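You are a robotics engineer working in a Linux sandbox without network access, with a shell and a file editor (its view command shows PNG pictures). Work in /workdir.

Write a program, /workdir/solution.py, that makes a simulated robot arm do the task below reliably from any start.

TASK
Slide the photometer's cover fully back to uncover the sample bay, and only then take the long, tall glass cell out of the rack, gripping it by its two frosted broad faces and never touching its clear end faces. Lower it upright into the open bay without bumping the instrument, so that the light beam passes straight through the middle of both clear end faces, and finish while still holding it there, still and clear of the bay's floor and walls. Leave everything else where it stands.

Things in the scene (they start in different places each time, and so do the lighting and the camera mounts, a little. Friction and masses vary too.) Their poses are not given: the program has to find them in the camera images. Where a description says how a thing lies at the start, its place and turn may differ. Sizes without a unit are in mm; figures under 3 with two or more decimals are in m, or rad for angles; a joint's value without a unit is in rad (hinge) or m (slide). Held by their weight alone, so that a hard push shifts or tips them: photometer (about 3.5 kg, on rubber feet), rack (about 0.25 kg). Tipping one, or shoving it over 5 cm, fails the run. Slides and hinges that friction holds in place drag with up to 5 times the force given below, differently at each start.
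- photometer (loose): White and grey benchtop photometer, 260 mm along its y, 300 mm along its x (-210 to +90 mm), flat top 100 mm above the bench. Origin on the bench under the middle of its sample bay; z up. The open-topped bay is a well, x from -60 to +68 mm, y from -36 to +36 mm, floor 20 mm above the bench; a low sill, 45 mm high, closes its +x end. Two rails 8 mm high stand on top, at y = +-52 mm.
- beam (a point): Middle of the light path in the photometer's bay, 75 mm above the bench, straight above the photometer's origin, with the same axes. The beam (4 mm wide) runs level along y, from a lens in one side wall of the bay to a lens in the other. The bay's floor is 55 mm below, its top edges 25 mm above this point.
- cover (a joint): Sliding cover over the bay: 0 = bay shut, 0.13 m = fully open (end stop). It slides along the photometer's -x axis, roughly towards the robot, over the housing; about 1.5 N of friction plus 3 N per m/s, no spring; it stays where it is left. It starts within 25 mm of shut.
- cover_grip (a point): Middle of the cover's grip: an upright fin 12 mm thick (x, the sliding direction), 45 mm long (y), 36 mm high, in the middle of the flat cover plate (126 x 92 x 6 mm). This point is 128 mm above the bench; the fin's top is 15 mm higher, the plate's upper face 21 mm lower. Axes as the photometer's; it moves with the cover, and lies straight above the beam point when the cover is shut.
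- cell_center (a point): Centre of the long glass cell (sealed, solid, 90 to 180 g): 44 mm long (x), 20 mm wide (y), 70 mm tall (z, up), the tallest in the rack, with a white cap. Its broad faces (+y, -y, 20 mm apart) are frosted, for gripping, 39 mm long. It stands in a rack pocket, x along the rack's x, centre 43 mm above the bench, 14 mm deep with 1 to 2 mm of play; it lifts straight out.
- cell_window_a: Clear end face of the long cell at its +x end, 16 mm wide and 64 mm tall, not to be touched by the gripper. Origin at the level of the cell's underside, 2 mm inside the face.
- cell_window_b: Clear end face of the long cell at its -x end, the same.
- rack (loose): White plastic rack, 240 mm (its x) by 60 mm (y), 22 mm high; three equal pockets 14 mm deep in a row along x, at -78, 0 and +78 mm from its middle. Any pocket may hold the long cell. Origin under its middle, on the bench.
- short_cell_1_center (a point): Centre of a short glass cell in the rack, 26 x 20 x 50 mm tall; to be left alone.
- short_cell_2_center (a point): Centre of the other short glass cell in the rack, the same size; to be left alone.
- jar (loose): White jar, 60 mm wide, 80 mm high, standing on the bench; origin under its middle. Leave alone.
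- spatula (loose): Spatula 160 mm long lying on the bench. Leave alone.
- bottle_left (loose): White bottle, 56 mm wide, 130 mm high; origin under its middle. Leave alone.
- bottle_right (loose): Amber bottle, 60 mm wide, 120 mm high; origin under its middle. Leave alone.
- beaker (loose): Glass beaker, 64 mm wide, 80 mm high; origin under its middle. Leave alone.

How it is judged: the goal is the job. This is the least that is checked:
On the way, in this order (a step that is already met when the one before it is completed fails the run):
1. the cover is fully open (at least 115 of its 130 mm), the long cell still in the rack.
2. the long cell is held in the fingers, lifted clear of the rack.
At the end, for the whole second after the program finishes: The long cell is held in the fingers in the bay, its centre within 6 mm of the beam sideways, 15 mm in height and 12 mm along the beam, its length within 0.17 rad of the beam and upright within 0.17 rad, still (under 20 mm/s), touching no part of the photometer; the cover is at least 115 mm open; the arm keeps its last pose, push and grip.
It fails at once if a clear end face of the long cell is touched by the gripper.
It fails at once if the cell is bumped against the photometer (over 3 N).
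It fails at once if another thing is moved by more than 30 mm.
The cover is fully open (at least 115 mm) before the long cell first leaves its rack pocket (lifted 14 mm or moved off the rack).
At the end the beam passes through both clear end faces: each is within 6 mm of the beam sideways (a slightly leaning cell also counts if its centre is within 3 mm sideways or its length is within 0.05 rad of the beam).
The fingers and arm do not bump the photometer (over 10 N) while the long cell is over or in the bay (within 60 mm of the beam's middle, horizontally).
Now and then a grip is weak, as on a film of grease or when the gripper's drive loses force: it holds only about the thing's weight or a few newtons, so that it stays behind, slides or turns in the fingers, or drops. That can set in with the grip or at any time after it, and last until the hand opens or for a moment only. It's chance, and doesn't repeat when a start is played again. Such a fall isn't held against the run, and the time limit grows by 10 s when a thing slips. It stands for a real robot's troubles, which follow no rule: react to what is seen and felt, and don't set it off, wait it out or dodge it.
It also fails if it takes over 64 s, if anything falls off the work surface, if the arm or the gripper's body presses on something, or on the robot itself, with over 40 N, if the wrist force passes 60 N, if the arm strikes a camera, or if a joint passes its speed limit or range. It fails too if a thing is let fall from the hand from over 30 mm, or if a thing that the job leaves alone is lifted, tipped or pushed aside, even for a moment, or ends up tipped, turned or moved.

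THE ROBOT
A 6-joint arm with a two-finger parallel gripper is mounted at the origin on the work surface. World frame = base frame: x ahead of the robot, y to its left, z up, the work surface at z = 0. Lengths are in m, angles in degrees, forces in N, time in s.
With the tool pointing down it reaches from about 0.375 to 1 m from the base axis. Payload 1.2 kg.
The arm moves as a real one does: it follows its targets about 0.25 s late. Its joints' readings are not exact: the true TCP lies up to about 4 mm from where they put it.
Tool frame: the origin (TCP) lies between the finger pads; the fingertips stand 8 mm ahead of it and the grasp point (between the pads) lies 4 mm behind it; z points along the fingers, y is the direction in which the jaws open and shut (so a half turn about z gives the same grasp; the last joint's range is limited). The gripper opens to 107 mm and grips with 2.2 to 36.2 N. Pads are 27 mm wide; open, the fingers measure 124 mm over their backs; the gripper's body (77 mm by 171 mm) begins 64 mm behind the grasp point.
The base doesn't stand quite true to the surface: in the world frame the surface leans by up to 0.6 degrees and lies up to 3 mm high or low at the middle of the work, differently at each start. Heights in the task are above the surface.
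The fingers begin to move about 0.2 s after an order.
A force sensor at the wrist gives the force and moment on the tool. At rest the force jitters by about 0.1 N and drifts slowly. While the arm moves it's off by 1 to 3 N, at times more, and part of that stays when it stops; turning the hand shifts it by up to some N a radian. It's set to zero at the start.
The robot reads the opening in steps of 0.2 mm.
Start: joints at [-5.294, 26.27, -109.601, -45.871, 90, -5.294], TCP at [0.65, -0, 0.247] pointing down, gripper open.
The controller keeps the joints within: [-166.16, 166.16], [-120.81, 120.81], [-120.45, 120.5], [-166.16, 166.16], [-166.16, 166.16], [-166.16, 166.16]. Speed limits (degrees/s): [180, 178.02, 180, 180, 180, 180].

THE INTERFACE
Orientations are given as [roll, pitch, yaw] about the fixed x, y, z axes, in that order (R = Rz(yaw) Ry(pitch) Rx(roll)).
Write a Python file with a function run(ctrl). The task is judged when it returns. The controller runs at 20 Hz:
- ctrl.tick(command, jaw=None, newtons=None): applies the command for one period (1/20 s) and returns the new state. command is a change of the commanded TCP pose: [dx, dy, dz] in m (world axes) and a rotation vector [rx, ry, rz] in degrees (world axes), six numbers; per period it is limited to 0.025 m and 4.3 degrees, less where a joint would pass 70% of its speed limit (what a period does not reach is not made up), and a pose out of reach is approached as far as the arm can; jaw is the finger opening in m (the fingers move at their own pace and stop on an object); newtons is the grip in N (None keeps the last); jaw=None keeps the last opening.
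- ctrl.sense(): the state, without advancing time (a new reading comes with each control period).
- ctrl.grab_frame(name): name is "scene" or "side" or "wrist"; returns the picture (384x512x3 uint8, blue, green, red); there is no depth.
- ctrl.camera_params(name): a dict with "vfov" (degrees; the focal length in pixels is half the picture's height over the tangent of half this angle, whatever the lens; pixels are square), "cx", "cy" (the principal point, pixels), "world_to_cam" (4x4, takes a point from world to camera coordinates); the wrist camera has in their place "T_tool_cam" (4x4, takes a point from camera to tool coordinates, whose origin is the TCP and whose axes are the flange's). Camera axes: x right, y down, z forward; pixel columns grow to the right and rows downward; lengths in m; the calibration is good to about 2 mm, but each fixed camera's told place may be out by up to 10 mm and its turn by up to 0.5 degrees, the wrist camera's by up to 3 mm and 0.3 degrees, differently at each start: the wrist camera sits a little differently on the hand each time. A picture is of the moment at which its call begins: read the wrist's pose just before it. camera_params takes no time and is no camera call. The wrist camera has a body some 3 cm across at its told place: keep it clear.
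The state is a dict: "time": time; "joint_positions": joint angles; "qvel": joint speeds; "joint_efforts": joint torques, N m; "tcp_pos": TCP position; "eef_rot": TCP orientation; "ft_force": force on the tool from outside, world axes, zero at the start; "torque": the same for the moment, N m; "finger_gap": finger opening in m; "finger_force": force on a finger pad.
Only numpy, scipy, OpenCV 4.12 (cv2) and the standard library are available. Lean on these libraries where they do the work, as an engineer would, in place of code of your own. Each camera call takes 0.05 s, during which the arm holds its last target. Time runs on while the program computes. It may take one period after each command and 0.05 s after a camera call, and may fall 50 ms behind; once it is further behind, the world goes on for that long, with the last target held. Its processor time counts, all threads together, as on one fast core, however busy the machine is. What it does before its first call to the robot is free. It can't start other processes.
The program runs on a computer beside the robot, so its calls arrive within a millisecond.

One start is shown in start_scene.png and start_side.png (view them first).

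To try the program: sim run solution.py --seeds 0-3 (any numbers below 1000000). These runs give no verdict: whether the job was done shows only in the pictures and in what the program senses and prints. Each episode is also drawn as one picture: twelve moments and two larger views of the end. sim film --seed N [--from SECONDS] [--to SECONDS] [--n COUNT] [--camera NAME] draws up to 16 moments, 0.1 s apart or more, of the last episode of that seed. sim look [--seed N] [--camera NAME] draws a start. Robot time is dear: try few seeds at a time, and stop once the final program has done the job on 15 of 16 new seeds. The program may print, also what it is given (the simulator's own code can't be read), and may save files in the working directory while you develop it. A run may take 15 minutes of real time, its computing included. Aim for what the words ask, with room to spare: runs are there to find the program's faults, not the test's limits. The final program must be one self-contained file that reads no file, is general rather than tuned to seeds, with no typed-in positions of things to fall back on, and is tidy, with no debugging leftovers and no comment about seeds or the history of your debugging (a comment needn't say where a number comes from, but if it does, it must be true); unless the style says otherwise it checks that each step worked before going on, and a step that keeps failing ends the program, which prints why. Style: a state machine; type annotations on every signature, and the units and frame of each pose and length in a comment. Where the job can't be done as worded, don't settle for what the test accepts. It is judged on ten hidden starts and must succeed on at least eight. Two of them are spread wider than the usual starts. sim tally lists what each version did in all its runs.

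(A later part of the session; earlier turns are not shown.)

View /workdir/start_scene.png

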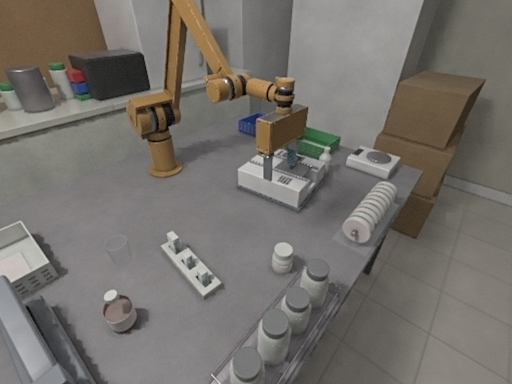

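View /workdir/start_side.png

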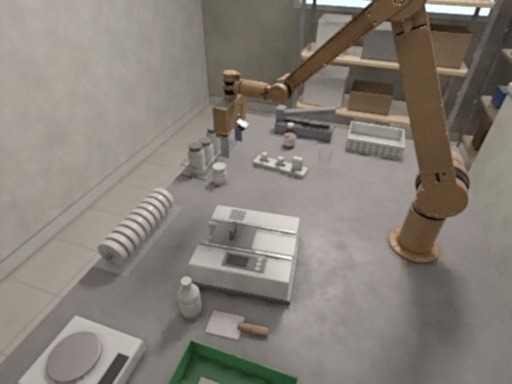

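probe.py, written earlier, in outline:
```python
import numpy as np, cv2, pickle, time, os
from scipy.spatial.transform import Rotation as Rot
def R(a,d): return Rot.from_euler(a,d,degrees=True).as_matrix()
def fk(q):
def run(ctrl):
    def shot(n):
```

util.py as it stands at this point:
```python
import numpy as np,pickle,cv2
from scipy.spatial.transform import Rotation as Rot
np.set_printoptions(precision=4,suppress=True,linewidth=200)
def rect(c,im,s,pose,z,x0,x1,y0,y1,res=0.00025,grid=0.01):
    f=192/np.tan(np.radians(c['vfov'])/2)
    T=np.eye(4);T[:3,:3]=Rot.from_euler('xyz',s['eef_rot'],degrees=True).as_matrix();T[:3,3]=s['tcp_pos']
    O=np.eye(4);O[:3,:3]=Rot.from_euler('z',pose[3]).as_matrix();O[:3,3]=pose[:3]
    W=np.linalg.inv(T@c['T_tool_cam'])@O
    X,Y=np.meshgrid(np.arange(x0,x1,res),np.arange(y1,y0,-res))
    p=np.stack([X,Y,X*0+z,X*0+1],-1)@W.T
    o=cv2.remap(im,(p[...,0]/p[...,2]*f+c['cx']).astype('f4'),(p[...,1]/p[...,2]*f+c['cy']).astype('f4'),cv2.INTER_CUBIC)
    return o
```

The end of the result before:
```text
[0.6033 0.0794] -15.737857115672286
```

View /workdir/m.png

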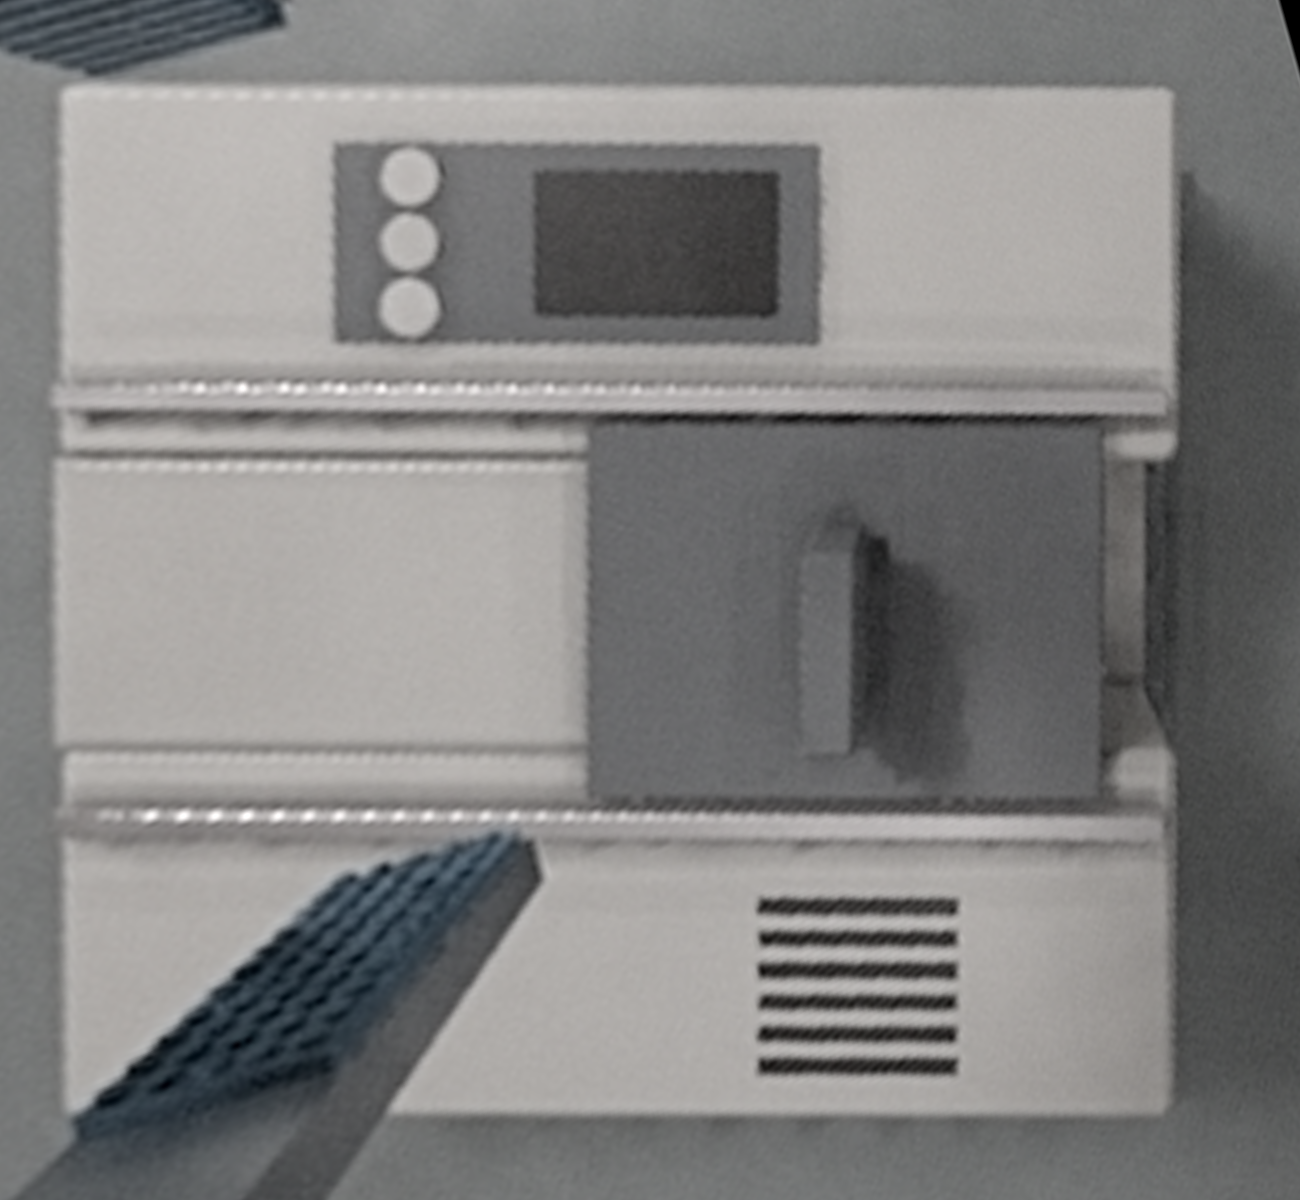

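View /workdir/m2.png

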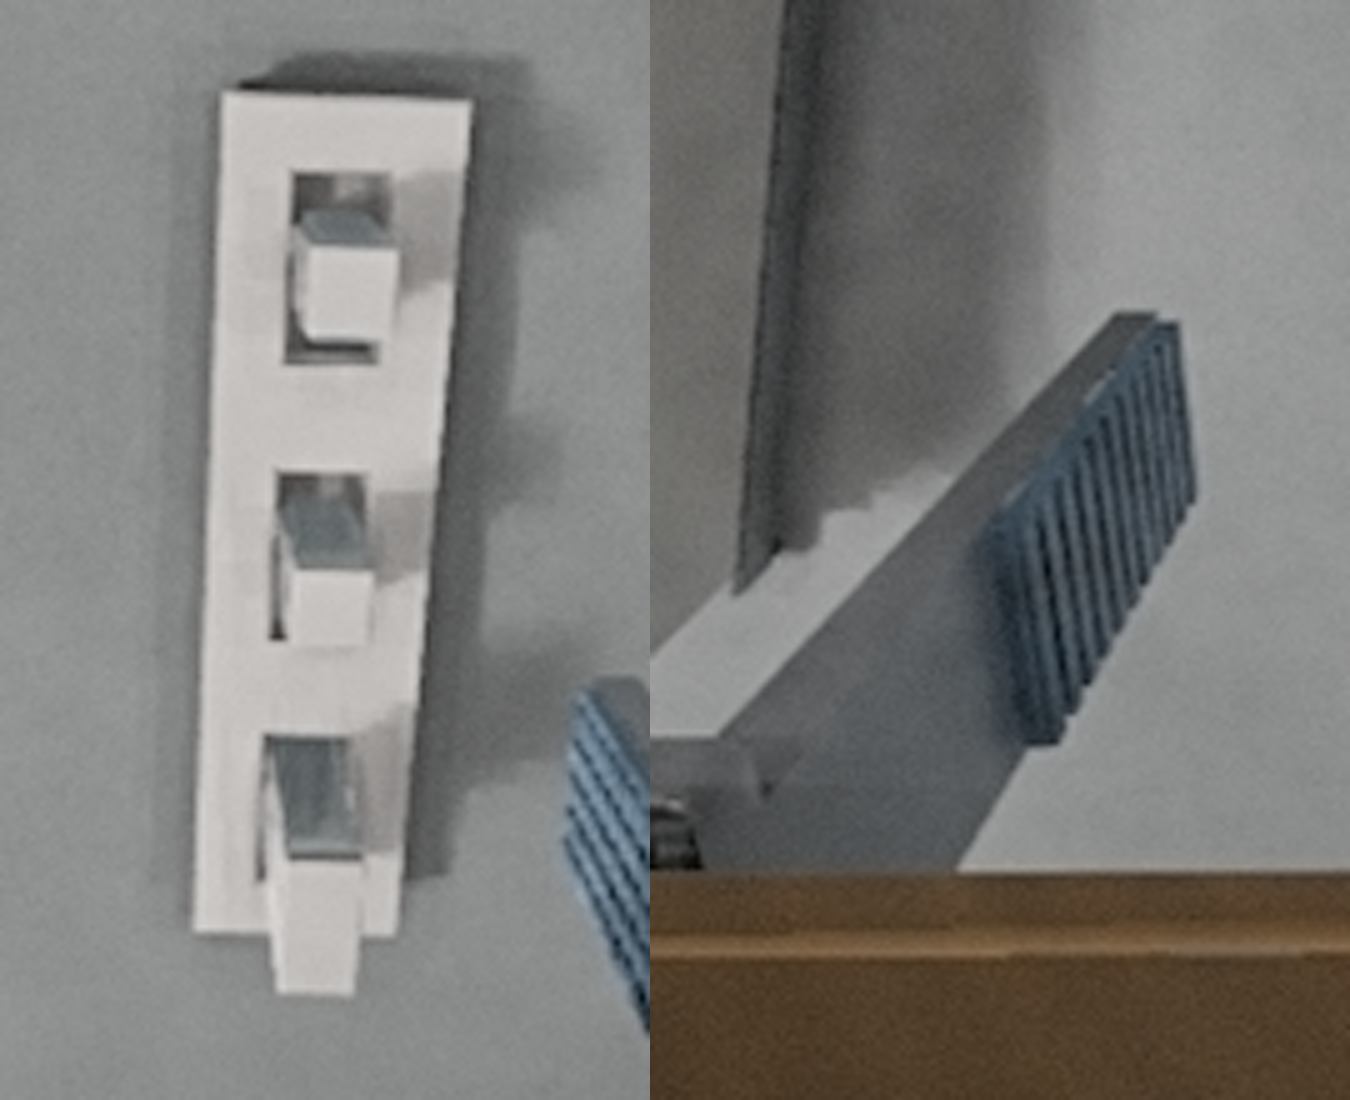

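```bash
cd /workdir; cat > core.py <<'E'
from __future__ import annotations

from dataclasses import dataclass
from enum import Enum, auto
from itertools import product
from typing import Any, Callable, Iterator, Optional, Sequence

import cv2
import numpy as np
from scipy.ndimage import gaussian_filter1d, map_coordinates
from scipy.optimize import least_squares
from scipy.spatial.transform import Rotation

Array = np.ndarray

# ------------------------------------------------------------------ geometry


def frame(xyz: Sequence[float] = (0, 0, 0), axes: str = "z", angles: Any = 0.0) -> Array:
    """Pose at xyz (m) turned by angles (deg) about the given fixed axes."""
    pose = np.eye(4)
    pose[:3, :3] = Rotation.from_euler(axes, angles, degrees=True).as_matrix()
    pose[:3, 3] = xyz
    return pose


def nudge(step: Array) -> Array:
    """Pose from a shift (m) and a rotation vector (rad), six numbers."""
    pose = np.eye(4)
    pose[:3, :3] = cv2.Rodrigues(np.asarray(step[3:], float))[0]
    pose[:3, 3] = step[:3]
    return pose


def apply(pose: Array, points: Array) -> Array:
    """Points (m) taken from the pose's own frame into its parent frame."""
    return np.asarray(points) @ pose[:3, :3].T + pose[:3, 3]


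def difference(start: Array, end: Array) -> tuple[Array, Array]:
    """Shift (m) and rotation vector (deg) from start to end, in their parent frame."""
    turn = Rotation.from_matrix(end[:3, :3] @ start[:3, :3].T)
    return end[:3, 3] - start[:3, 3], turn.as_rotvec(degrees=True)


def blend(start: Array, end: Array, share: float) -> Array:
    """The pose a share (0 to 1) of the straight way from start to end."""
    shift, turn = difference(start, end)
    pose = nudge(np.r_[start[:3, 3] + share * shift, np.radians(share * turn)])
    pose[:3, :3] = pose[:3, :3] @ start[:3, :3]
    return pose


def box_corners(low: Sequence[float], high: Sequence[float]) -> Array:
    """The eight corners (m) of an axis-aligned box."""
    return np.array(list(product(*zip(low, high))), float)


# ---------------------------------------------------------------- kinematics

# Link sizes (m), fitted to the robot's own joint and TCP readings.
SHOULDER_Z, UPPER_ARM, FOREARM = 0.26358, 0.5184, 0.37915
WRIST_LINK, SIDE_OFFSET, TOOL_LENGTH = 0.15379, 0.05996, 0.20979
JOINT_BOUNDS = np.array([160.0, 115.0, 119.0, 163.0, 160.0, 160.0])  # deg, inside the limits
OUTWARD, FOLDED = 1, -1  # wrist postures: the sign of joint 5


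def forward(joints: Array) -> Array:
    """Tool pose (world, m) for joint angles (deg)."""
    return (frame((0, 0, SHOULDER_Z), "z", joints[0])
            @ frame((0, SIDE_OFFSET, 0), "y", joints[1])
            @ frame((0, 0, UPPER_ARM), "y", -joints[2])
            @ frame((0, 0, FOREARM), "y", joints[3])
            @ frame((0, 0, WRIST_LINK), "z", joints[4] - 90)
            @ frame((TOOL_LENGTH, 0, 0), "x", joints[5])
            @ frame(axes="zy", angles=(180, 90)))


def inverse(tool: Array, posture: int) -> Optional[Array]:
    """Joint angles (deg) for a tool pose (world, m), or None if it is out of reach."""
    wrist = tool[:3, 3] - TOOL_LENGTH * tool[:3, 2]
    radius = np.hypot(wrist[0], wrist[1])
    if radius < 0.25:
        return None
    q1 = np.arctan2(wrist[1], wrist[0]) - np.arcsin(SIDE_OFFSET / radius)
    unturn = cv2.Rodrigues(np.array([0.0, 0.0, -q1]))[0]
    axes, wrist = unturn @ tool[:3, :3], unturn @ wrist
    q5 = posture * np.arccos(np.clip(-axes[1, 2], -1, 1))
    link = np.arctan2(-posture * axes[2, 2], posture * axes[0, 2]) % (2 * np.pi)
    along = np.array([np.sin(link), 0.0, np.cos(link)])
    q6 = np.arctan2(-along @ axes[:, 1], along @ axes[:, 0])
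    out, _, up = wrist - WRIST_LINK * along - (0, 0, SHOULDER_Z)
    bend = (out**2 + up**2 - UPPER_ARM**2 - FOREARM**2) / (2 * UPPER_ARM * FOREARM)
    if abs(bend) > 0.95:
        return None
    q3 = -np.arccos(bend)
    q2 = np.arctan2(out, up) + np.arctan2(FOREARM * np.sin(q3), UPPER_ARM + FOREARM * bend)
    joints = np.degrees([q1, q2, q3, link - q2 + q3, q5, -q6])
    return joints if np.all(np.abs(joints) <= JOINT_BOUNDS) else None
E
cat > t.py <<'E'
from core import *
import probe
rng=np.random.default_rng(0)
for i in range(6):
    q=np.array([0,40,-90,0,90,0.])+rng.uniform(-20,20,6); 
    if i%2:q[3]+=130;q[4]*=-1
    q[5]*=6
    T=forward(q);p,R=probe.fk(q)
    print(np.abs(T[:3,3]-p).max(),np.abs(T[:3,:3]-R).max(),q.round(2),inverse(T,np.sign(q[4])))
E
python3 t.py
```

```text
1.1102230246251565e-16 2.220446049250313e-16 [   5.48   30.79 -108.36  -19.34  102.53   99.06] [   5.47846749   30.79146855 -108.36105904  -19.33889458  102.53080957
  -99.06133855]
0.0 2.220446049250313e-16 [   4.27   49.18  -88.26  147.4  -102.63 -119.34] [   4.26543103   49.17986244  -88.25500034  147.40289695 -102.63414216
  119.34275996]
0.0 2.463307335887066e-16 [ 14.3   21.34 -80.81 -12.97 104.53   9.95] [ 14.29617106  21.34342301 -80.81378214 -12.97377518 104.52715689
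  -9.95069286]
0.0 1.942890293094024e-16 [  -8.01   36.91 -108.87  114.97  -96.82   35.33] [  -8.01152438   36.90748885 -108.86721315  114.97133106  -96.82497659
  -35.32548278]
1.1102230246251565e-16 2.220446049250313e-16 [  4.62  35.35 -70.11  19.23  97.42  36.11] [  4.61540446  35.34710217 -70.11160257  19.23341355  97.42167938
 -36.1102263 ]
0.0 2.0816681711721685e-16 [   7.54   35.56 -104.6   138.86  -91.01  -45.54] [   7.53786922   35.55685696 -104.5961398   138.85953361  -91.0141729
   45.54194987]
```

```bash
cd /workdir; sed -i 's/q6 = np.arctan2(-along @ axes\[:, 1\], along @ axes\[:, 0\])/q6 = np.arctan2(along @ axes[:, 1], along @ axes[:, 0])/; s/q5, -q6\])/q5, -q6])/' core.py; python3 t.py | head -3
cat > vis.py <<'E'


# -------------------------------------------------------------------- vision


@dataclass
class View:
    """One wrist picture."""

    grey: Array
    clear: Array  # 1 where the hand does not hide the scene
    matrix: Array  # pinhole camera matrix, pixels
    camera: Array  # camera pose in the world frame, m
    tool: Array  # tool pose in the world frame, m

    def project(self, points: Array) -> Array:
        """Pixels (column, row) of world points (m)."""
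        rays = (points - self.camera[:3, 3]) @ self.camera[:3, :3] @ self.matrix.T
        return rays[..., :2] / np.maximum(rays[..., 2:], 1e-3)

    def sample(self, pixels: Array) -> tuple[Array, Array]:
        """Brightness at the pixels, and whether each shows the scene."""
        where = [pixels[..., 1], pixels[..., 0]]
        return (map_coordinates(self.grey, where, order=1, mode="nearest"),
                map_coordinates(self.clear, where, order=0) > 0)

    def without(self, solids: Sequence[Array]) -> View:
        """This view with convex solids (corners in the world frame, m) masked out."""
        clear = self.clear.copy()
        for corners in solids:
            outline = cv2.convexHull(self.project(corners).clip(-5e3, 5e3).astype(np.int32))
            cv2.fillConvexPoly(clear, outline, 0)
        return View(self.grey, clear, self.matrix, self.camera, self.tool)


def make_view(picture: Array, matrix: Array, tool: Array, mount: Array, gap: float) -> View:
    """View from the tool pose (world), the camera mount (tool frame) and the jaw gap (m)."""
    grey = picture.astype(np.float32).mean(axis=2)
    hand = [box_corners((-0.04, -0.09, -0.110), (0.04, 0.09, -0.103))]
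    for side in (1, -1):
        inner = side * (gap / 2 - 0.001)
        hand.append(box_corners((-0.016, inner, -0.10), (0.016, inner + side * 0.014, 0.011)))
        hand.append(box_corners((-0.016, inner, -0.10), (0.016, inner + side * 0.08, -0.060)))
    view = View(grey, np.ones(grey.shape, np.uint8), matrix, tool @ mount, tool)
    return view.without([apply(tool, corners) for corners in hand])


def edge(start: Sequence[float], end: Sequence[float], pitch: float = 0.004) -> Array:
    """Samples of a straight edge (m, own frame), each a point and a second one just ahead.

    Walking from start to end, the brighter side lies to the left as the camera sees it.
    """
    start, end = np.array(start, float), np.array(end, float)
    length = np.linalg.norm(end - start)
    shares = np.linspace(0.1, 0.9, max(3, int(length / pitch)))
    points = start + shares[:, None] * (end - start)
    return np.stack([points, points + 1e-4 * (end - start) / length], axis=1)


def rectangle(x: tuple[float, float], y: tuple[float, float], z: float, bright: bool,
              pitch: float = 0.004) -> Array:
    """Edge samples of a level rectangle (m, own frame), brighter or darker than around it."""
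    corners = [(x[0], y[0], z), (x[1], y[0], z), (x[1], y[1], z), (x[0], y[1], z)]
    corners = corners if bright else corners[::-1]
    return np.concatenate([edge(corners[i - 1], corners[i], pitch) for i in range(4)])


def match_edges(view: View, edges: Array, reach: float) -> tuple[Array, Array, Array, Array]:
    """Search up to reach pixels across each edge sample (world, m) for a brightness step.

    Returns the pixels found, the search directions, and which were seen and which found.
    """
    pixels = view.project(edges)
    ahead = pixels[:, 1] - pixels[:, 0]
    ahead /= np.linalg.norm(ahead, axis=1, keepdims=True)
    left = ahead[:, ::-1] * (1, -1)
    offsets = np.arange(-reach - 1, reach + 1.01, 0.5)
    lines = pixels[:, :1] + offsets[:, None] * left[:, None]
    values, clear = view.sample(lines + np.array([-1, 0, 1])[:, None, None, None] * ahead[:, None])
    slope = 2 * gaussian_filter1d(values.mean(axis=0), 1.2, axis=1, order=1, mode="nearest")
    before, here, after = slope[:, :-2], slope[:, 1:-1], slope[:, 2:]
    peaks = np.where((here > before) & (here >= after) & (here > MIN_SLOPE), here, 0)
    score = np.sqrt(peaks) * np.exp(-0.5 * (offsets[1:-1] / reach) ** 2)
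    best = np.arange(len(edges)), score.argmax(axis=1)
    bend = np.minimum(before[best] - 2 * here[best] + after[best], -1e-6)
    offset = offsets[1:-1][best[1]] + 0.25 * np.clip((before[best] - after[best]) / bend, -1, 1)
    seen = clear.all(axis=(0, 2))
    return pixels[:, 0] + offset[:, None] * left, left, seen, seen & (score[best] > 0)


def fit_pose(views: Sequence[View], edges: Array, guess: Array, spread: Sequence[float],
             reaches: Sequence[float]) -> tuple[Array, float]:
    """Align an edge model (own frame) with the views, starting from its pose guess (world).

    spread is the guess's standard error along and about its own axes (3 x m, 3 x rad).
    Returns the pose (world, m) and the share of the visible edges that agree with it.
    """
    spread, step, share = np.array(spread), np.zeros(6), 0.0
    for reach in reaches:
        placed = apply(guess @ nudge(step * spread), edges)
        matches = [(view, *match_edges(view, placed, reach)) for view in views]

        def misses(trial: Array) -> Array:
            points = apply(guess @ nudge(trial * spread), edges[:, 0])
            return np.concatenate([((view.project(points) - pixels) * left).sum(axis=1)[found]
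                                   for view, pixels, left, _, found in matches])

        def cost(trial: Array) -> Array:
            errors = misses(trial) / (0.25 * reach)
            return np.r_[np.sign(errors) * np.sqrt(np.log1p(errors**2)), 2 * trial]

        step = least_squares(cost, step, method="lm", max_nfev=70).x
        seen = sum(match[3].sum() for match in matches)
        share = (np.abs(misses(step)) < 1.0).sum() / max(seen, 20)
    return guess @ nudge(step * spread), float(share)


def search(view: View, patches: Sequence[tuple], height: float, pixel: float,
           yaws: Array) -> Array:
    """Rough pose (world, m) of a flat top at the given height (m), by template matching.

    patches paint the template, the first being its background: x range, y range (m, own
    frame) and brightness. pixel is the size of a map cell (m); yaws are in degrees.
    """
    low, high = np.transpose(patches[0][:2])
    xs, ys = np.meshgrid(*(np.arange(a, b, pixel / 4) for a, b in zip(low, high)), indexing="ij")
    template = np.zeros(xs.shape, np.float32)
    for x, y, brightness in patches:
        template[(xs >= x[0]) & (xs <= x[1]) & (ys >= y[0]) & (ys <= y[1])] = brightness
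    template = cv2.resize(template, None, fx=0.25, fy=0.25, interpolation=cv2.INTER_AREA)
    template = cv2.GaussianBlur(template, (0, 0), 1.0)

    half = int(MAP_RADIUS / pixel)
    axis = np.arange(-half, half + 1) * pixel
    centre = view.camera[:2, 3] - (MAP_SETBACK, 0)
    xs, ys = np.meshgrid(axis + centre[0], axis + centre[1], indexing="ij")
    plan, clear = view.sample(view.project(np.stack([xs, ys, np.full_like(xs, height)], -1)))
    plan[~clear] = np.median(plan[clear])
    plan = cv2.GaussianBlur(plan, (0, 0), 1.0)
    plan += np.random.default_rng(0).normal(0, 3, plan.shape)  # keeps blank areas from matching
    results = []
    for yaw in yaws:
        turned = cv2.warpAffine(plan, cv2.getRotationMatrix2D((half, half), -yaw, 1.0),
                                plan.shape, borderMode=cv2.BORDER_REPLICATE)
        scores = cv2.matchTemplate(turned, template, cv2.TM_CCOEFF_NORMED)
        _, score, _, (column, row) = cv2.minMaxLoc(scores)
        origin = (np.array([row, column]) - half - 0.5) * pixel - low
        results.append((score, frame((*centre, 0), "z", yaw) @ frame((*origin, 0))))
    return max(results, key=lambda result: result[0])[1]


MIN_SLOPE = 2.5  # grey levels per pixel
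MAP_RADIUS, MAP_SETBACK = 0.56, 0.03  # m

# Photometer, in its own frame (m).
TOP_Z = 0.100
TOP = (-0.210, 0.068), (-0.129, 0.129)
PANEL = (-0.141, -0.020), (0.065, 0.114)
DISPLAY = (-0.091, -0.0305), (0.071, 0.107)
VENT_X, VENT_YS = (-0.035, 0.015), -0.0765 - 0.008 * np.arange(6)
PHOTOMETER_PATCHES = [((-0.225, 0.083), (-0.145, 0.145), 0.55), (*TOP, 1.0), (*PANEL, 0.55),
                      (*DISPLAY, 0.25), (VENT_X, (-0.119, -0.074), 0.6),
                      ((-0.075, 0.068), (-0.046, 0.046), 0.5)]
PHOTOMETER_EDGES = np.concatenate(
    [rectangle(*TOP, TOP_Z, True, 0.008), rectangle(*PANEL, TOP_Z + 0.001, False),
     rectangle(*DISPLAY, TOP_Z + 0.002, False)]
    + [rectangle(VENT_X, (y - 0.002, y + 0.002), TOP_Z, False, 0.012) for y in VENT_YS])
RACK_Z = 0.022
RACK_TOP = (-0.120, 0.120), (-0.030, 0.030)
POCKET_XS = (-0.078, 0.0, 0.078)
RACK_PATCHES = [((-0.14, 0.14), (-0.05, 0.05), 0.55), (*RACK_TOP, 1.0)] + [
    ((x - 0.023, x + 0.023), (-0.011, 0.011), 0.8) for x in POCKET_XS]
RACK_EDGES = rectangle(*RACK_TOP, RACK_Z, True)
E
cat >> util.py <<'E'
exec(open('core.py').read().replace('from __future__ import annotations','') .join(['from __future__ import annotations\n',''])+open('vis.py').read())
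def mk(c,s,im):
    f=192/np.tan(np.radians(c['vfov'])/2)
    return make_view(im,np.array([[f,0,c['cx']],[0,f,c['cy']],[0,0,1]]),frame(s['tcp_pos'],'xyz',s['eef_rot']),c['T_tool_cam'],s['finger_gap'])
def draw(v,pts,k=2,im=None):
    im=cv2.cvtColor(v.grey.astype('u1'),cv2.COLOR_GRAY2BGR) if im is None else im.copy()
    im[v.clear==0,0]//=2
    im=cv2.resize(im,None,fx=k,fy=k,interpolation=cv2.INTER_CUBIC)
    for p in v.project(pts): cv2.circle(im,tuple((((p+.5)*k-.5)*8).clip(-1e5,1e5).astype(int)),8,(0,0,255),-1,cv2.LINE_AA,3)
    return im
def show(T): return np.r_[T[:3,3]*1000,Rot.from_matrix(T[:3,:3]).as_euler('xyz',degrees=True)].round(2)
E
cat > t.py <<'E'
from util import *
import time
out=[]
for f,i in(('p1',3),('p0',3)):
    d=pickle.load(open(f'data/{f}.pkl','rb'));v=mk(d[0]['wrist'],*d[1][i][1:])
    t=time.time();g=search(v,PHOTOMETER_PATCHES,.1,.005,np.arange(-75,76,3));t1=time.time()
    T,sh=fit_pose([v],PHOTOMETER_EDGES,g,[.02,.02,.004,.007,.007,.1],[5,3,2]);print(show(g),show(T),sh,t1-t,time.time()-t1)
    v2=v.without([apply(T,box_corners((-.21,-.13,0),(.09,.13,.1)))])
    t=time.time();g=search(v2,RACK_PATCHES,.022,.005,np.arange(-90,90,3));t1=time.time()
    K,sh=fit_pose([v2],RACK_EDGES,g,[.02,.02,.004,.007,.007,.1],[5,3,2]);print(show(g),show(K),sh,t1-t,time.time()-t1)
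    out.append(draw(v,np.r_[apply(T,PHOTOMETER_EDGES[:,0]),apply(K,RACK_EDGES[:,0])]))
cv2.imwrite('m.png',np.hstack(out))
E
python3 t.py
```

View /workdir/m.png

```text
1.1102230246251565e-16 2.220446049250313e-16 [   5.48   30.79 -108.36  -19.34  102.53   99.06] [   5.47846749   30.79146855 -108.36105904  -19.33889458  102.53080957
   99.06133855]
0.0 2.220446049250313e-16 [   4.27   49.18  -88.26  147.4  -102.63 -119.34] [   4.26543103   49.17986244  -88.25500034  147.40289695 -102.63414216
[497.57 206.86   0.     0.     0.    -3.  ] [500.25 206.14   2.57  -0.1   -0.09  -3.6 ] 0.8729641693811075 0.08205556869506836 0.10640668869018555
[ 472.95 -167.36    0.      0.      0.     -3.  ] [ 476.69 -168.      3.62   -0.08   -0.03   -4.84] 1.0 0.08005118370056152 0.02475118637084961
[601.88  77.53   0.     0.     0.   -18.  ] [603.98  79.96  -0.79   0.23  -0.01 -15.93] 0.9911242603550295 0.07428455352783203 0.03699684143066406
[ 489.54 -284.69    0.      0.      0.     -3.  ] [ 490.44 -291.91   -2.3     0.16   -0.03   -1.68] 0.8601398601398601 0.07797503471374512 0.042807817459106445
```

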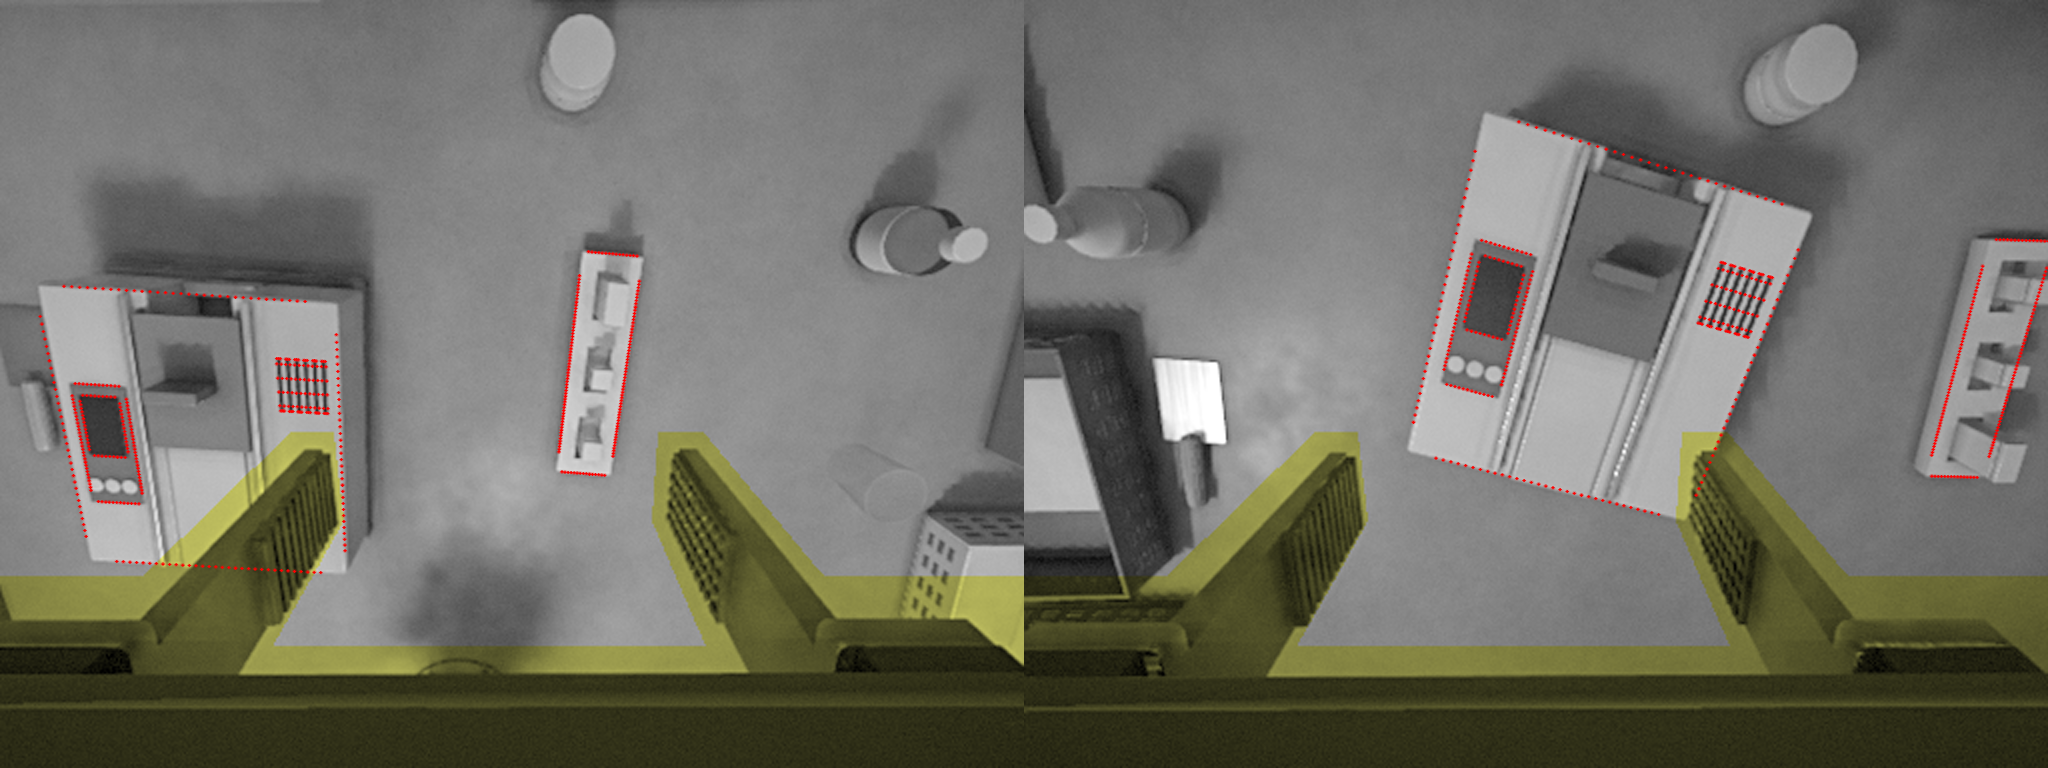

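```bash
cd /workdir; cat > arm.py <<'E'


# -------------------------------------------------------------------- motion

PERIOD = 0.05  # s
TURN_SPEED, JOINT_SPEED = 75.0, 100.0  # deg/s
Watch = Optional[Callable[[], bool]]  # called every period of a move; True stops the move


class Arm:
    """Moves the robot and takes wrist pictures. Poses are tool poses in the world frame (m)."""

    def __init__(self, ctrl: Any) -> None:
        self.ctrl = ctrl
        self.state = ctrl.sense()
        self.target = self.pose()
        params = ctrl.camera_params("wrist")
        focal = 192 / np.tan(np.radians(params["vfov"]) / 2)
        self.matrix = np.array([[focal, 0, params["cx"]], [0, focal, params["cy"]], [0, 0, 1]])
        self.mount = np.array(params["T_tool_cam"])  # camera pose in the tool frame, m

    def pose(self) -> Array:
        """The measured tool pose."""
        return frame(self.state["tcp_pos"], "xyz", self.state["eef_rot"])

    def joints(self) -> Array:
        """The measured joint angles (deg)."""
        return np.array(self.state["joint_positions"])

    def posture(self) -> int:
        """The wrist's present posture."""
        return OUTWARD if self.joints()[4] > 0 else FOLDED

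    def force(self) -> Array:
        """Force on the tool (N, world axes)."""
        return np.array(self.state["ft_force"])

    def command(self, pose: Array, jaw: Optional[float] = None,
                newtons: Optional[float] = None) -> None:
        """Make the pose the target for one period; jaw is an opening (m)."""
        shift, turn = difference(self.target, pose)
        self.state = self.ctrl.tick([*shift, *turn], jaw=jaw, newtons=newtons)
        self.target = pose

    def wait(self, seconds: float) -> None:
        """Hold the target."""
        for _ in range(round(seconds / PERIOD)):
            self.command(self.target)

    def settle(self) -> None:
        """Hold the target until the joints have come to rest."""
        for _ in range(30):
            self.command(self.target)
            if np.abs(self.state["qvel"]).max() < 0.35:
                return

    def follow(self, path: Callable[[float], Array], speed: float, ramp: float,
               watch: Watch = None, least: float = 0.0) -> bool:
        """Run along path(0..1) at up to speed (m/s); False if the watch stopped the move.

        ramp is the time (s) to get up to speed, least the shortest time (s) at that speed.
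        """
        poses = [path(share) for share in np.linspace(0, 1, 13)]
        steps = [difference(a, b) for a, b in zip(poses, poses[1:])]
        seconds = 12 * max(max(np.linalg.norm(shift) / speed, np.linalg.norm(turn) / TURN_SPEED)
                           for shift, turn in steps)
        cruise = np.ones(int(max(seconds, least) / PERIOD) + 1)
        rates = np.convolve(cruise, np.hanning(round(ramp / PERIOD) + 2)[1:-1])
        for share in np.cumsum(rates) / rates.sum():
            self.command(path(share))
            if watch is not None and watch():
                return False
        return True

    def glide(self, goal: Array, speed: float, ramp: float = 0.4, watch: Watch = None) -> bool:
        """Move in a straight line; False if the watch stopped the move."""
        start = self.target
        return self.follow(lambda share: blend(start, goal, share), speed, ramp, watch)

    def travel(self, goal: Array, posture: int, speed: float = 0.35, ramp: float = 0.5,
               watch: Watch = None) -> bool:
        """Move through free space in joint space, changing the wrist's posture if need be."""
        end = inverse(goal, posture)
        if end is None:
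            raise Failure("a planned pose is out of the arm's reach")
        for _ in range(3):
            self.settle()
            start, self.target = self.joints(), self.pose()
            # The hand swings out sideways as the wrist changes posture, so the shoulder lifts it.
            lift = np.array([0, -12.0 * (posture != self.posture()), 0, 0, 0, 0])

            def path(share: float) -> Array:
                return forward(start + share * (end - start) + np.sin(np.pi * share) * lift)

            if not self.follow(path, speed, ramp, watch, np.abs(end - start).max() / JOINT_SPEED):
                return False
            self.settle()
            if np.abs(self.joints() - end).max() < 0.15:
                return True
        raise Failure("the arm does not arrive where it is sent")

    def set_jaws(self, opening: float, newtons: Optional[float] = None) -> None:
        """Order an opening (m) and wait until the fingers have stopped."""
        self.command(self.target, opening, newtons)
        self.wait(0.3)
        gaps = []
        while len(gaps) < 4 or (np.ptp(gaps[-4:]) > 0.0003 and len(gaps) < 50):
            self.command(self.target)
            gaps.append(self.state["finger_gap"])

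    def look(self) -> View:
        """Take a wrist picture."""
        self.state = self.ctrl.sense()
        picture = self.ctrl.grab_frame("wrist")
        return make_view(picture, self.matrix, self.pose(), self.mount, self.state["finger_gap"])


class Failure(Exception):
    """The job cannot go on."""
E
cat > draft.py <<'E'

import pickle, os
def down(base, xyz, turn=0., tilt=0.):
    return base @ frame(xyz, "z", turn) @ frame(axes="xy", angles=(180, tilt))
def level(T):
    return frame(T[:3,3],'z',np.degrees(np.arctan2(T[1,0],T[0,0])))
def viewpoint(base,xyz,dist):
    t=apply(base,xyz); b=np.degrees(np.arctan2(t[1],t[0]))
    for tilt in (0,10,20,30,40):
        piv=frame(t,'z',b); sw=piv@frame(axes='y',angles=-tilt)@np.linalg.inv(piv)
        T=sw@down(base,xyz,180)@frame((0,0,-dist))
        if inverse(T,FOLDED) is not None: return T
def run(ctrl):
    np.set_printoptions(precision=2,suppress=True,linewidth=200)
    shots=[];log=[]
    class C:
        def __getattr__(s,n): return getattr(ctrl,n)
        def tick(s,*a,**k): r=ctrl.tick(*a,**k);log.append(r);return r
        def grab_frame(s,n):
            st=ctrl.sense();im=ctrl.grab_frame(n);shots.append((n,st,im));return im
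    try: job(Arm(C()))
    finally:
        k=len(os.listdir('/workdir/data'));print('data',k)
        pickle.dump(({n:ctrl.camera_params(n) for n in ['scene','side','wrist']},shots,log),open(f'/workdir/data/p{k}.pkl','wb'))
def job(a):
    def show(n,T,s=0): print(n,round(a.state['time'],2),np.r_[T[:3,3]*1000,Rotation.from_matrix(T[:3,:3]).as_euler('xyz',degrees=True)],round(s,2),a.joints())
    a.travel(down(np.eye(4),(.5,-.05,.5)),OUTWARD);v0=a.look()
    P,s=fit_pose([v0],PHOTOMETER_EDGES,search(v0,PHOTOMETER_PATCHES,.1,.005,np.arange(-75,76,3)),[.02,.02,.004,.007,.007,.1],[5,3,2]);show('P',P,s)
    v2=v0.without([apply(P,box_corners((-.21,-.13,0),(.09,.13,.1)))])
    K,s=fit_pose([v2],RACK_EDGES,search(v2,RACK_PATCHES,.022,.005,np.arange(-90,90,3)),[.02,.02,.004,.007,.007,.1],[5,3,2]);show('K',K,s)
    a.travel(viewpoint(level(P),(-.03,0,.1),.17),FOLDED);v=a.look()
    P,s=fit_pose([v],PHOTOMETER_EDGES,level(P),[.01,.01,.004,.007,.007,.03],[8,4,2]);show('P',P,s)
    a.command(a.target,0.012)
    for tilt in (0,10,20):
        if inverse(down(P,(.036,0,.17),180,tilt),FOLDED) is not None: break
    a.travel(down(P,(.036,0,.17),180,tilt),FOLDED);v=a.look()
    Q,s=fit_pose([v],PHOTOMETER_EDGES,P,[.01,.01,.004,.007,.007,.03],[8,4,2]);show('P',Q,s);P=Q
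    a.glide(down(P,(.036,0,.128),180,tilt),.1);a.settle();f0=a.force()
    def pr():
        print('   ',apply(np.linalg.inv(P),a.target[:3,3])*1000,apply(np.linalg.inv(P),a.pose()[:3,3])*1000,(a.force()-f0)@P[:3,:3])
    n=[0]
    def w():
        n[0]+=1
        if n[0]%4==0:pr()
        return False
    a.glide(down(P,(-.102,0,.128),180,tilt),.06,watch=w)
    fs=[]
    def w2():
        pr();fs.append((a.force()-f0)@P[:3,0])
        return len(fs)>8 and fs[-1]>np.median(fs[4:])+3
    a.glide(down(P,(-.12,0,.128),180,tilt),.01,ramp=.1,watch=w2)
    T=a.pose();T[:3,3]+=P[:3,0]*.004;a.command(T)
    for i in range(5):pr();a.wait(.05)
    a.glide(down(P,(-.095,0,.2),180,tilt),.15);a.settle();a.look()
    a.command(a.target,0.06)
    a.travel(viewpoint(level(P),(-.03,0,.1),.12),FOLDED);v=a.look()
    a.travel(viewpoint(level(K),(0.02,0,.022),.19),FOLDED);v=a.look()
    K,s=fit_pose([v],RACK_EDGES,level(K),[.01,.01,.004,.007,.007,.03],[8,4,2]);show('K',K,s)
    g=np.array(list(product(np.linspace(-.017,.017,12),np.linspace(-.006,.006,5),[.078])))
    sc=[[np.percentile(u.sample(u.project(apply(K,g+(x,0,0))))[0],10) for u in (v0,v)] for x in POCKET_XS];print(np.array(sc))
    C=K@frame((POCKET_XS[np.argmax(np.sum(sc,1))],0,.043))
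    a.travel(down(C,(0,0,.075),180),FOLDED);a.look()
    a.glide(down(C,(0,0,.015),180),.08);a.settle();a.look();print(a.force())
    a.set_jaws(0,25);print(a.state);a.look()
    a.glide(down(C,(0,0,.04),180),.05);a.settle();a.look();print(a.force())
    a.glide(down(C,(0,0,.14),180),.15);a.settle();a.look();print(a.force())
    T=min([down(P,(0,0,.185),t) for t in (90,-90)],key=lambda T:abs(inverse(T,FOLDED)[5]) if inverse(T,FOLDED) is not None else 999)
    a.travel(T,FOLDED,.25);v=a.look();print(a.force())
    Q,s=fit_pose([v],PHOTOMETER_EDGES,P,[.01,.01,.004,.007,.007,.03],[8,4,2]);show('P',Q,s)
    t=90 if T[:3,0]@P[:3,1]>0 else -90
    for z in (.15,.09):
        a.glide(down(Q,(0,0,z),t),.06);a.settle();v=a.look();print(a.force())
        Q,s=fit_pose([v],PHOTOMETER_EDGES,Q,[.01,.01,.004,.007,.007,.03],[8,4,2]);show('P',Q,s)
    a.ctrl.grab_frame('scene');a.ctrl.grab_frame('side')
E
cat core.py vis.py arm.py draft.py > d.py; sim run d.py --seeds 0
```

```text
seed 0: ran (34.38 s, 0.17 s of it while the program computed)
  peaks (forces smoothed over 0.04 s; joint_speed as a share of its limit): {'wrist_N': 7.19, 'joint_speed': 0.27}
  printed:
    P 2.05 [602.31  80.73   0.58  -0.11  -0.1  -15.86] 0.96 [ -12.55   -2.94 -103.86  -10.93   90.    -12.56]
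    K 2.05 [ 488.58 -290.27    0.03   -0.16   -0.05   -1.66] 0.77 [ -12.55   -2.94 -103.86  -10.93   90.    -12.56]
    P 7.12 [606.3   80.14  -1.24  -0.05   0.3  -15.98] 0.93 [  2.88  46.73 -64.57 158.61 -89.96  18.74]
    P 8.78 [605.72  80.48  -0.27   0.15   0.38 -16.03] 0.8 [  0.91  59.78 -52.96 157.57 -90.05  16.88]
        [ 33.27   0.   128.  ] [ 35.85   0.06 128.03] [0.26 0.18 0.15]
        [ 22.79   0.   128.  ] [ 32.63  -0.62 126.44] [ 0.49 -0.23 -0.25]
        [ 11.04   0.   128.  ] [ 24.06  -0.23 127.55] [ 0.32 -0.19  0.29]
        [ -0.7   0.  128. ] [ 13.05   0.11 127.98] [-0.09 -0.57  0.2 ]
        [-12.45   0.   128.  ] [  2.53   0.17 127.94] [ 6.9  -0.22  0.98]
        [-24.19   0.   128.  ] [ -8.6    0.24 127.97] [ 5.79  1.36 -0.09]
        [-35.94   0.   128.  ] [-20.32   0.33 127.96] [6.64 1.13 0.12]
        [-47.68   0.   128.  ] [-32.05   0.42 127.96] [6.61 1.83 0.26]
        [-59.43   0.   128.  ] [-43.77   0.51 127.95] [6.64 1.62 0.52]
        [-71.17   0.   128.  ] [-55.5    0.6  127.94] [ 7.04  2.02 -0.06]
        [-82.91   0.   128.  ] [-67.22   0.69 127.94] [ 6.84  2.55 -0.15]
        [-94.58   0.   128.  ] [-78.94   0.78 127.93] [ 6.38  2.96 -0.37]
        [-101.58    0.    128.  ] [-90.25   0.87 127.93] [ 6.39  3.56 -0.53]
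        [-102.24    0.    128.  ] [-96.26   0.92 127.93] [ 6.33  3.   -0.95]
        [-102.73    0.    128.  ] [-97.49   0.93 127.93] [ 6.28  3.22 -1.23]
        [-103.22    0.    128.  ] [-98.44   0.93 127.92] [ 6.42  3.24 -0.79]
        [-103.7    0.   128. ] [-99.22   0.93 127.92] [ 6.31  3.36 -0.35]
        [-104.19    0.    128.  ] [-99.89   0.94 127.91] [ 6.56  3.13 -0.34]
        [-104.68    0.    128.  ] [-100.5     0.94  127.91] [6.72 3.27 0.01]
        [-105.16    0.    128.  ] [-101.06    0.95  127.91] [ 6.75  3.06 -0.12]
        [-105.65    0.    128.  ] [-101.6     0.95  127.91] [ 6.78  3.52 -0.13]
        [-106.14    0.    128.  ] [-102.12    0.95  127.9 ] [6.47 3.4  0.21]
        [-106.62    0.    128.  ] [-102.63    0.95  127.91] [6.51 3.49 0.11]
        [-107.11    0.    128.  ] [-103.13    0.96  127.9 ] [6.45 3.28 0.02]
        [-107.59    0.    128.  ] [-103.63    0.96  127.9 ] [ 6.36  3.53 -0.34]
        [-108.08    0.    128.  ] [-104.12    0.97  127.9 ] [ 6.66  3.27 -0.07]
        [-108.57    0.    128.  ] [-104.61    0.97  127.9 ] [ 6.47  3.59 -0.1 ]
        [-109.05    0.    128.  ] [-105.1     0.97  127.9 ] [6.44 3.68 0.23]
        [-109.54    0.    128.  ] [-105.59    0.98  127.9 ] [6.13 3.48 0.12]
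        [-110.03    0.    128.  ] [-106.07    0.98  127.9 ] [ 6.28  3.6  -0.02]
        [-110.51    0.    128.  ] [-106.56    0.98  127.9 ] [ 6.43  3.51 -0.17]
        [-111.    0.  128.] [-107.04    0.99  127.9 ] [ 6.2   3.49 -0.17]
        [-111.49    0.    128.  ] [-107.53    0.99  127.9 ] [6.48 3.62 0.06]
        [-111.97    0.    128.  ] [-108.02    1.    127.9 ] [ 6.13  3.44 -0.03]
        [-112.46    0.    128.  ] [-108.5    1.   127.9] [6.46 3.46 0.16]
        [-112.95    0.    128.  ] [-108.99    1.    127.9 ] [ 6.3   3.45 -0.01]
        [-113.43    0.    128.  ] [-109.47    1.01  127.9 ] [ 6.25  3.6  -0.  ]
        [-113.92    0.    128.  ] [-109.96    1.01  127.9 ] [6.43 3.39 0.17]
        [-114.41    0.    128.  ] [-110.44    1.01  127.9 ] [6.04 3.56 0.54]
        [-114.89    0.    128.  ] [-110.93    1.02  127.9 ] [6.23 3.52 0.03]
        [-115.38    0.    128.  ] [-111.41    1.02  127.9 ] [6.47 3.87 0.27]
        [-115.86    0.    128.  ] [-111.9     1.02  127.9 ] [6.35 3.77 0.05]
        [-116.35    0.    128.  ] [-112.38    1.03  127.9 ] [6.25 3.87 0.08]
        [-116.84    0.    128.  ] [-112.87    1.03  127.9 ] [ 6.47  3.89 -0.05]
        [-117.32    0.    128.  ] [-113.35    1.03  127.9 ] [6.48 3.59 0.04]
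        [-117.81    0.    128.  ] [-113.84    1.04  127.89] [ 6.42  3.84 -0.04]
        [-118.3    0.   128. ] [-114.32    1.04  127.89] [6.51 3.53 0.17]
        [-118.78    0.    128.  ] [-114.81    1.05  127.9 ] [ 6.39  3.7  -0.13]
        [-119.27    0.    128.  ] [-115.29    1.05  127.89] [6.49 3.74 0.1 ]
        [-119.76    0.    128.  ] [-115.78    1.05  127.89] [6.46 3.77 0.22]
        [-120.    0.  128.] [-116.26    1.06  127.89] [6.47 3.6  0.11]
        [-112.26    1.06  127.89] [-116.74    1.06  127.89] [ 6.4   3.51 -0.22]
        [-112.26    1.06  127.89] [-116.9     1.07  127.91] [ 5.72  3.05 -1.37]
        [-112.26    1.06  127.89] [-116.85    1.05  128.07] [ 2.08  0.2  -1.88]
        [-112.26    1.06  127.89] [-116.76    0.96  128.49] [ 0.24 -0.06  0.35]
        [-112.26    1.06  127.89] [-116.      1.02  128.56] [-0.12  0.1   0.04]
    K 20.07 [ 488.7  -290.72   -1.66   -0.02    0.19   -1.79] 1.0 [-35.58  50.35 -66.73 152.93 -89.99 -33.94]
    [[174.28 186.43]
     [128.48 146.56]
     [119.18 123.41]]
    [-0.93 -3.19  0.11]
    {'time': 23.875, 'joint_positions': array([-41.89,  54.3 , -88.02, 127.81, -89.86, -40.08]), 'qvel': array([ 0.01, -0.19,  0.01, -0.06, -0.05, -0.03]), 'joint_efforts': array([ -1.11, -24.05,   3.06,   1.77,   0.03,  -0.08]), 'tcp_pos': array([ 0.41, -0.29,  0.06]), 'eef_rot': array([-179.97,   -0.18,  178.19]), 'ft_force': array([-0.27, -3.2 ,  1.35]), 'torque': array([-0.1 , -0.04,  0.01]), 'finger_force': 24.75799262523651, 'finger_gap': 0.020000999999999998}
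    [-0.77 -3.41 -1.45]
    [-0.81 -3.41 -1.39]
    [ 1.13 -2.2  -1.32]
    P 29.77 [604.32  82.55  -1.79   0.24  -0.17 -15.91] 0.82 [  1.7   54.84 -61.45 154.   -90.27 -72.2 ]
    [ 1.42 -2.36 -1.16]
    P 31.23 [604.33  82.21  -0.67   0.09  -0.2  -16.07] 0.83 [  2.02  56.38 -63.89 149.46 -90.19 -72.07]
    [ 1.07 -2.44 -1.18]
    P 32.92 [603.57  82.28  -0.22   0.03  -0.17 -15.94] 0.85 [  2.08  60.3  -65.06 144.38 -90.04 -71.85]
    data 3
seed 0 drawn, picture: /workdir/pics/film_4_0.png
1 run
```

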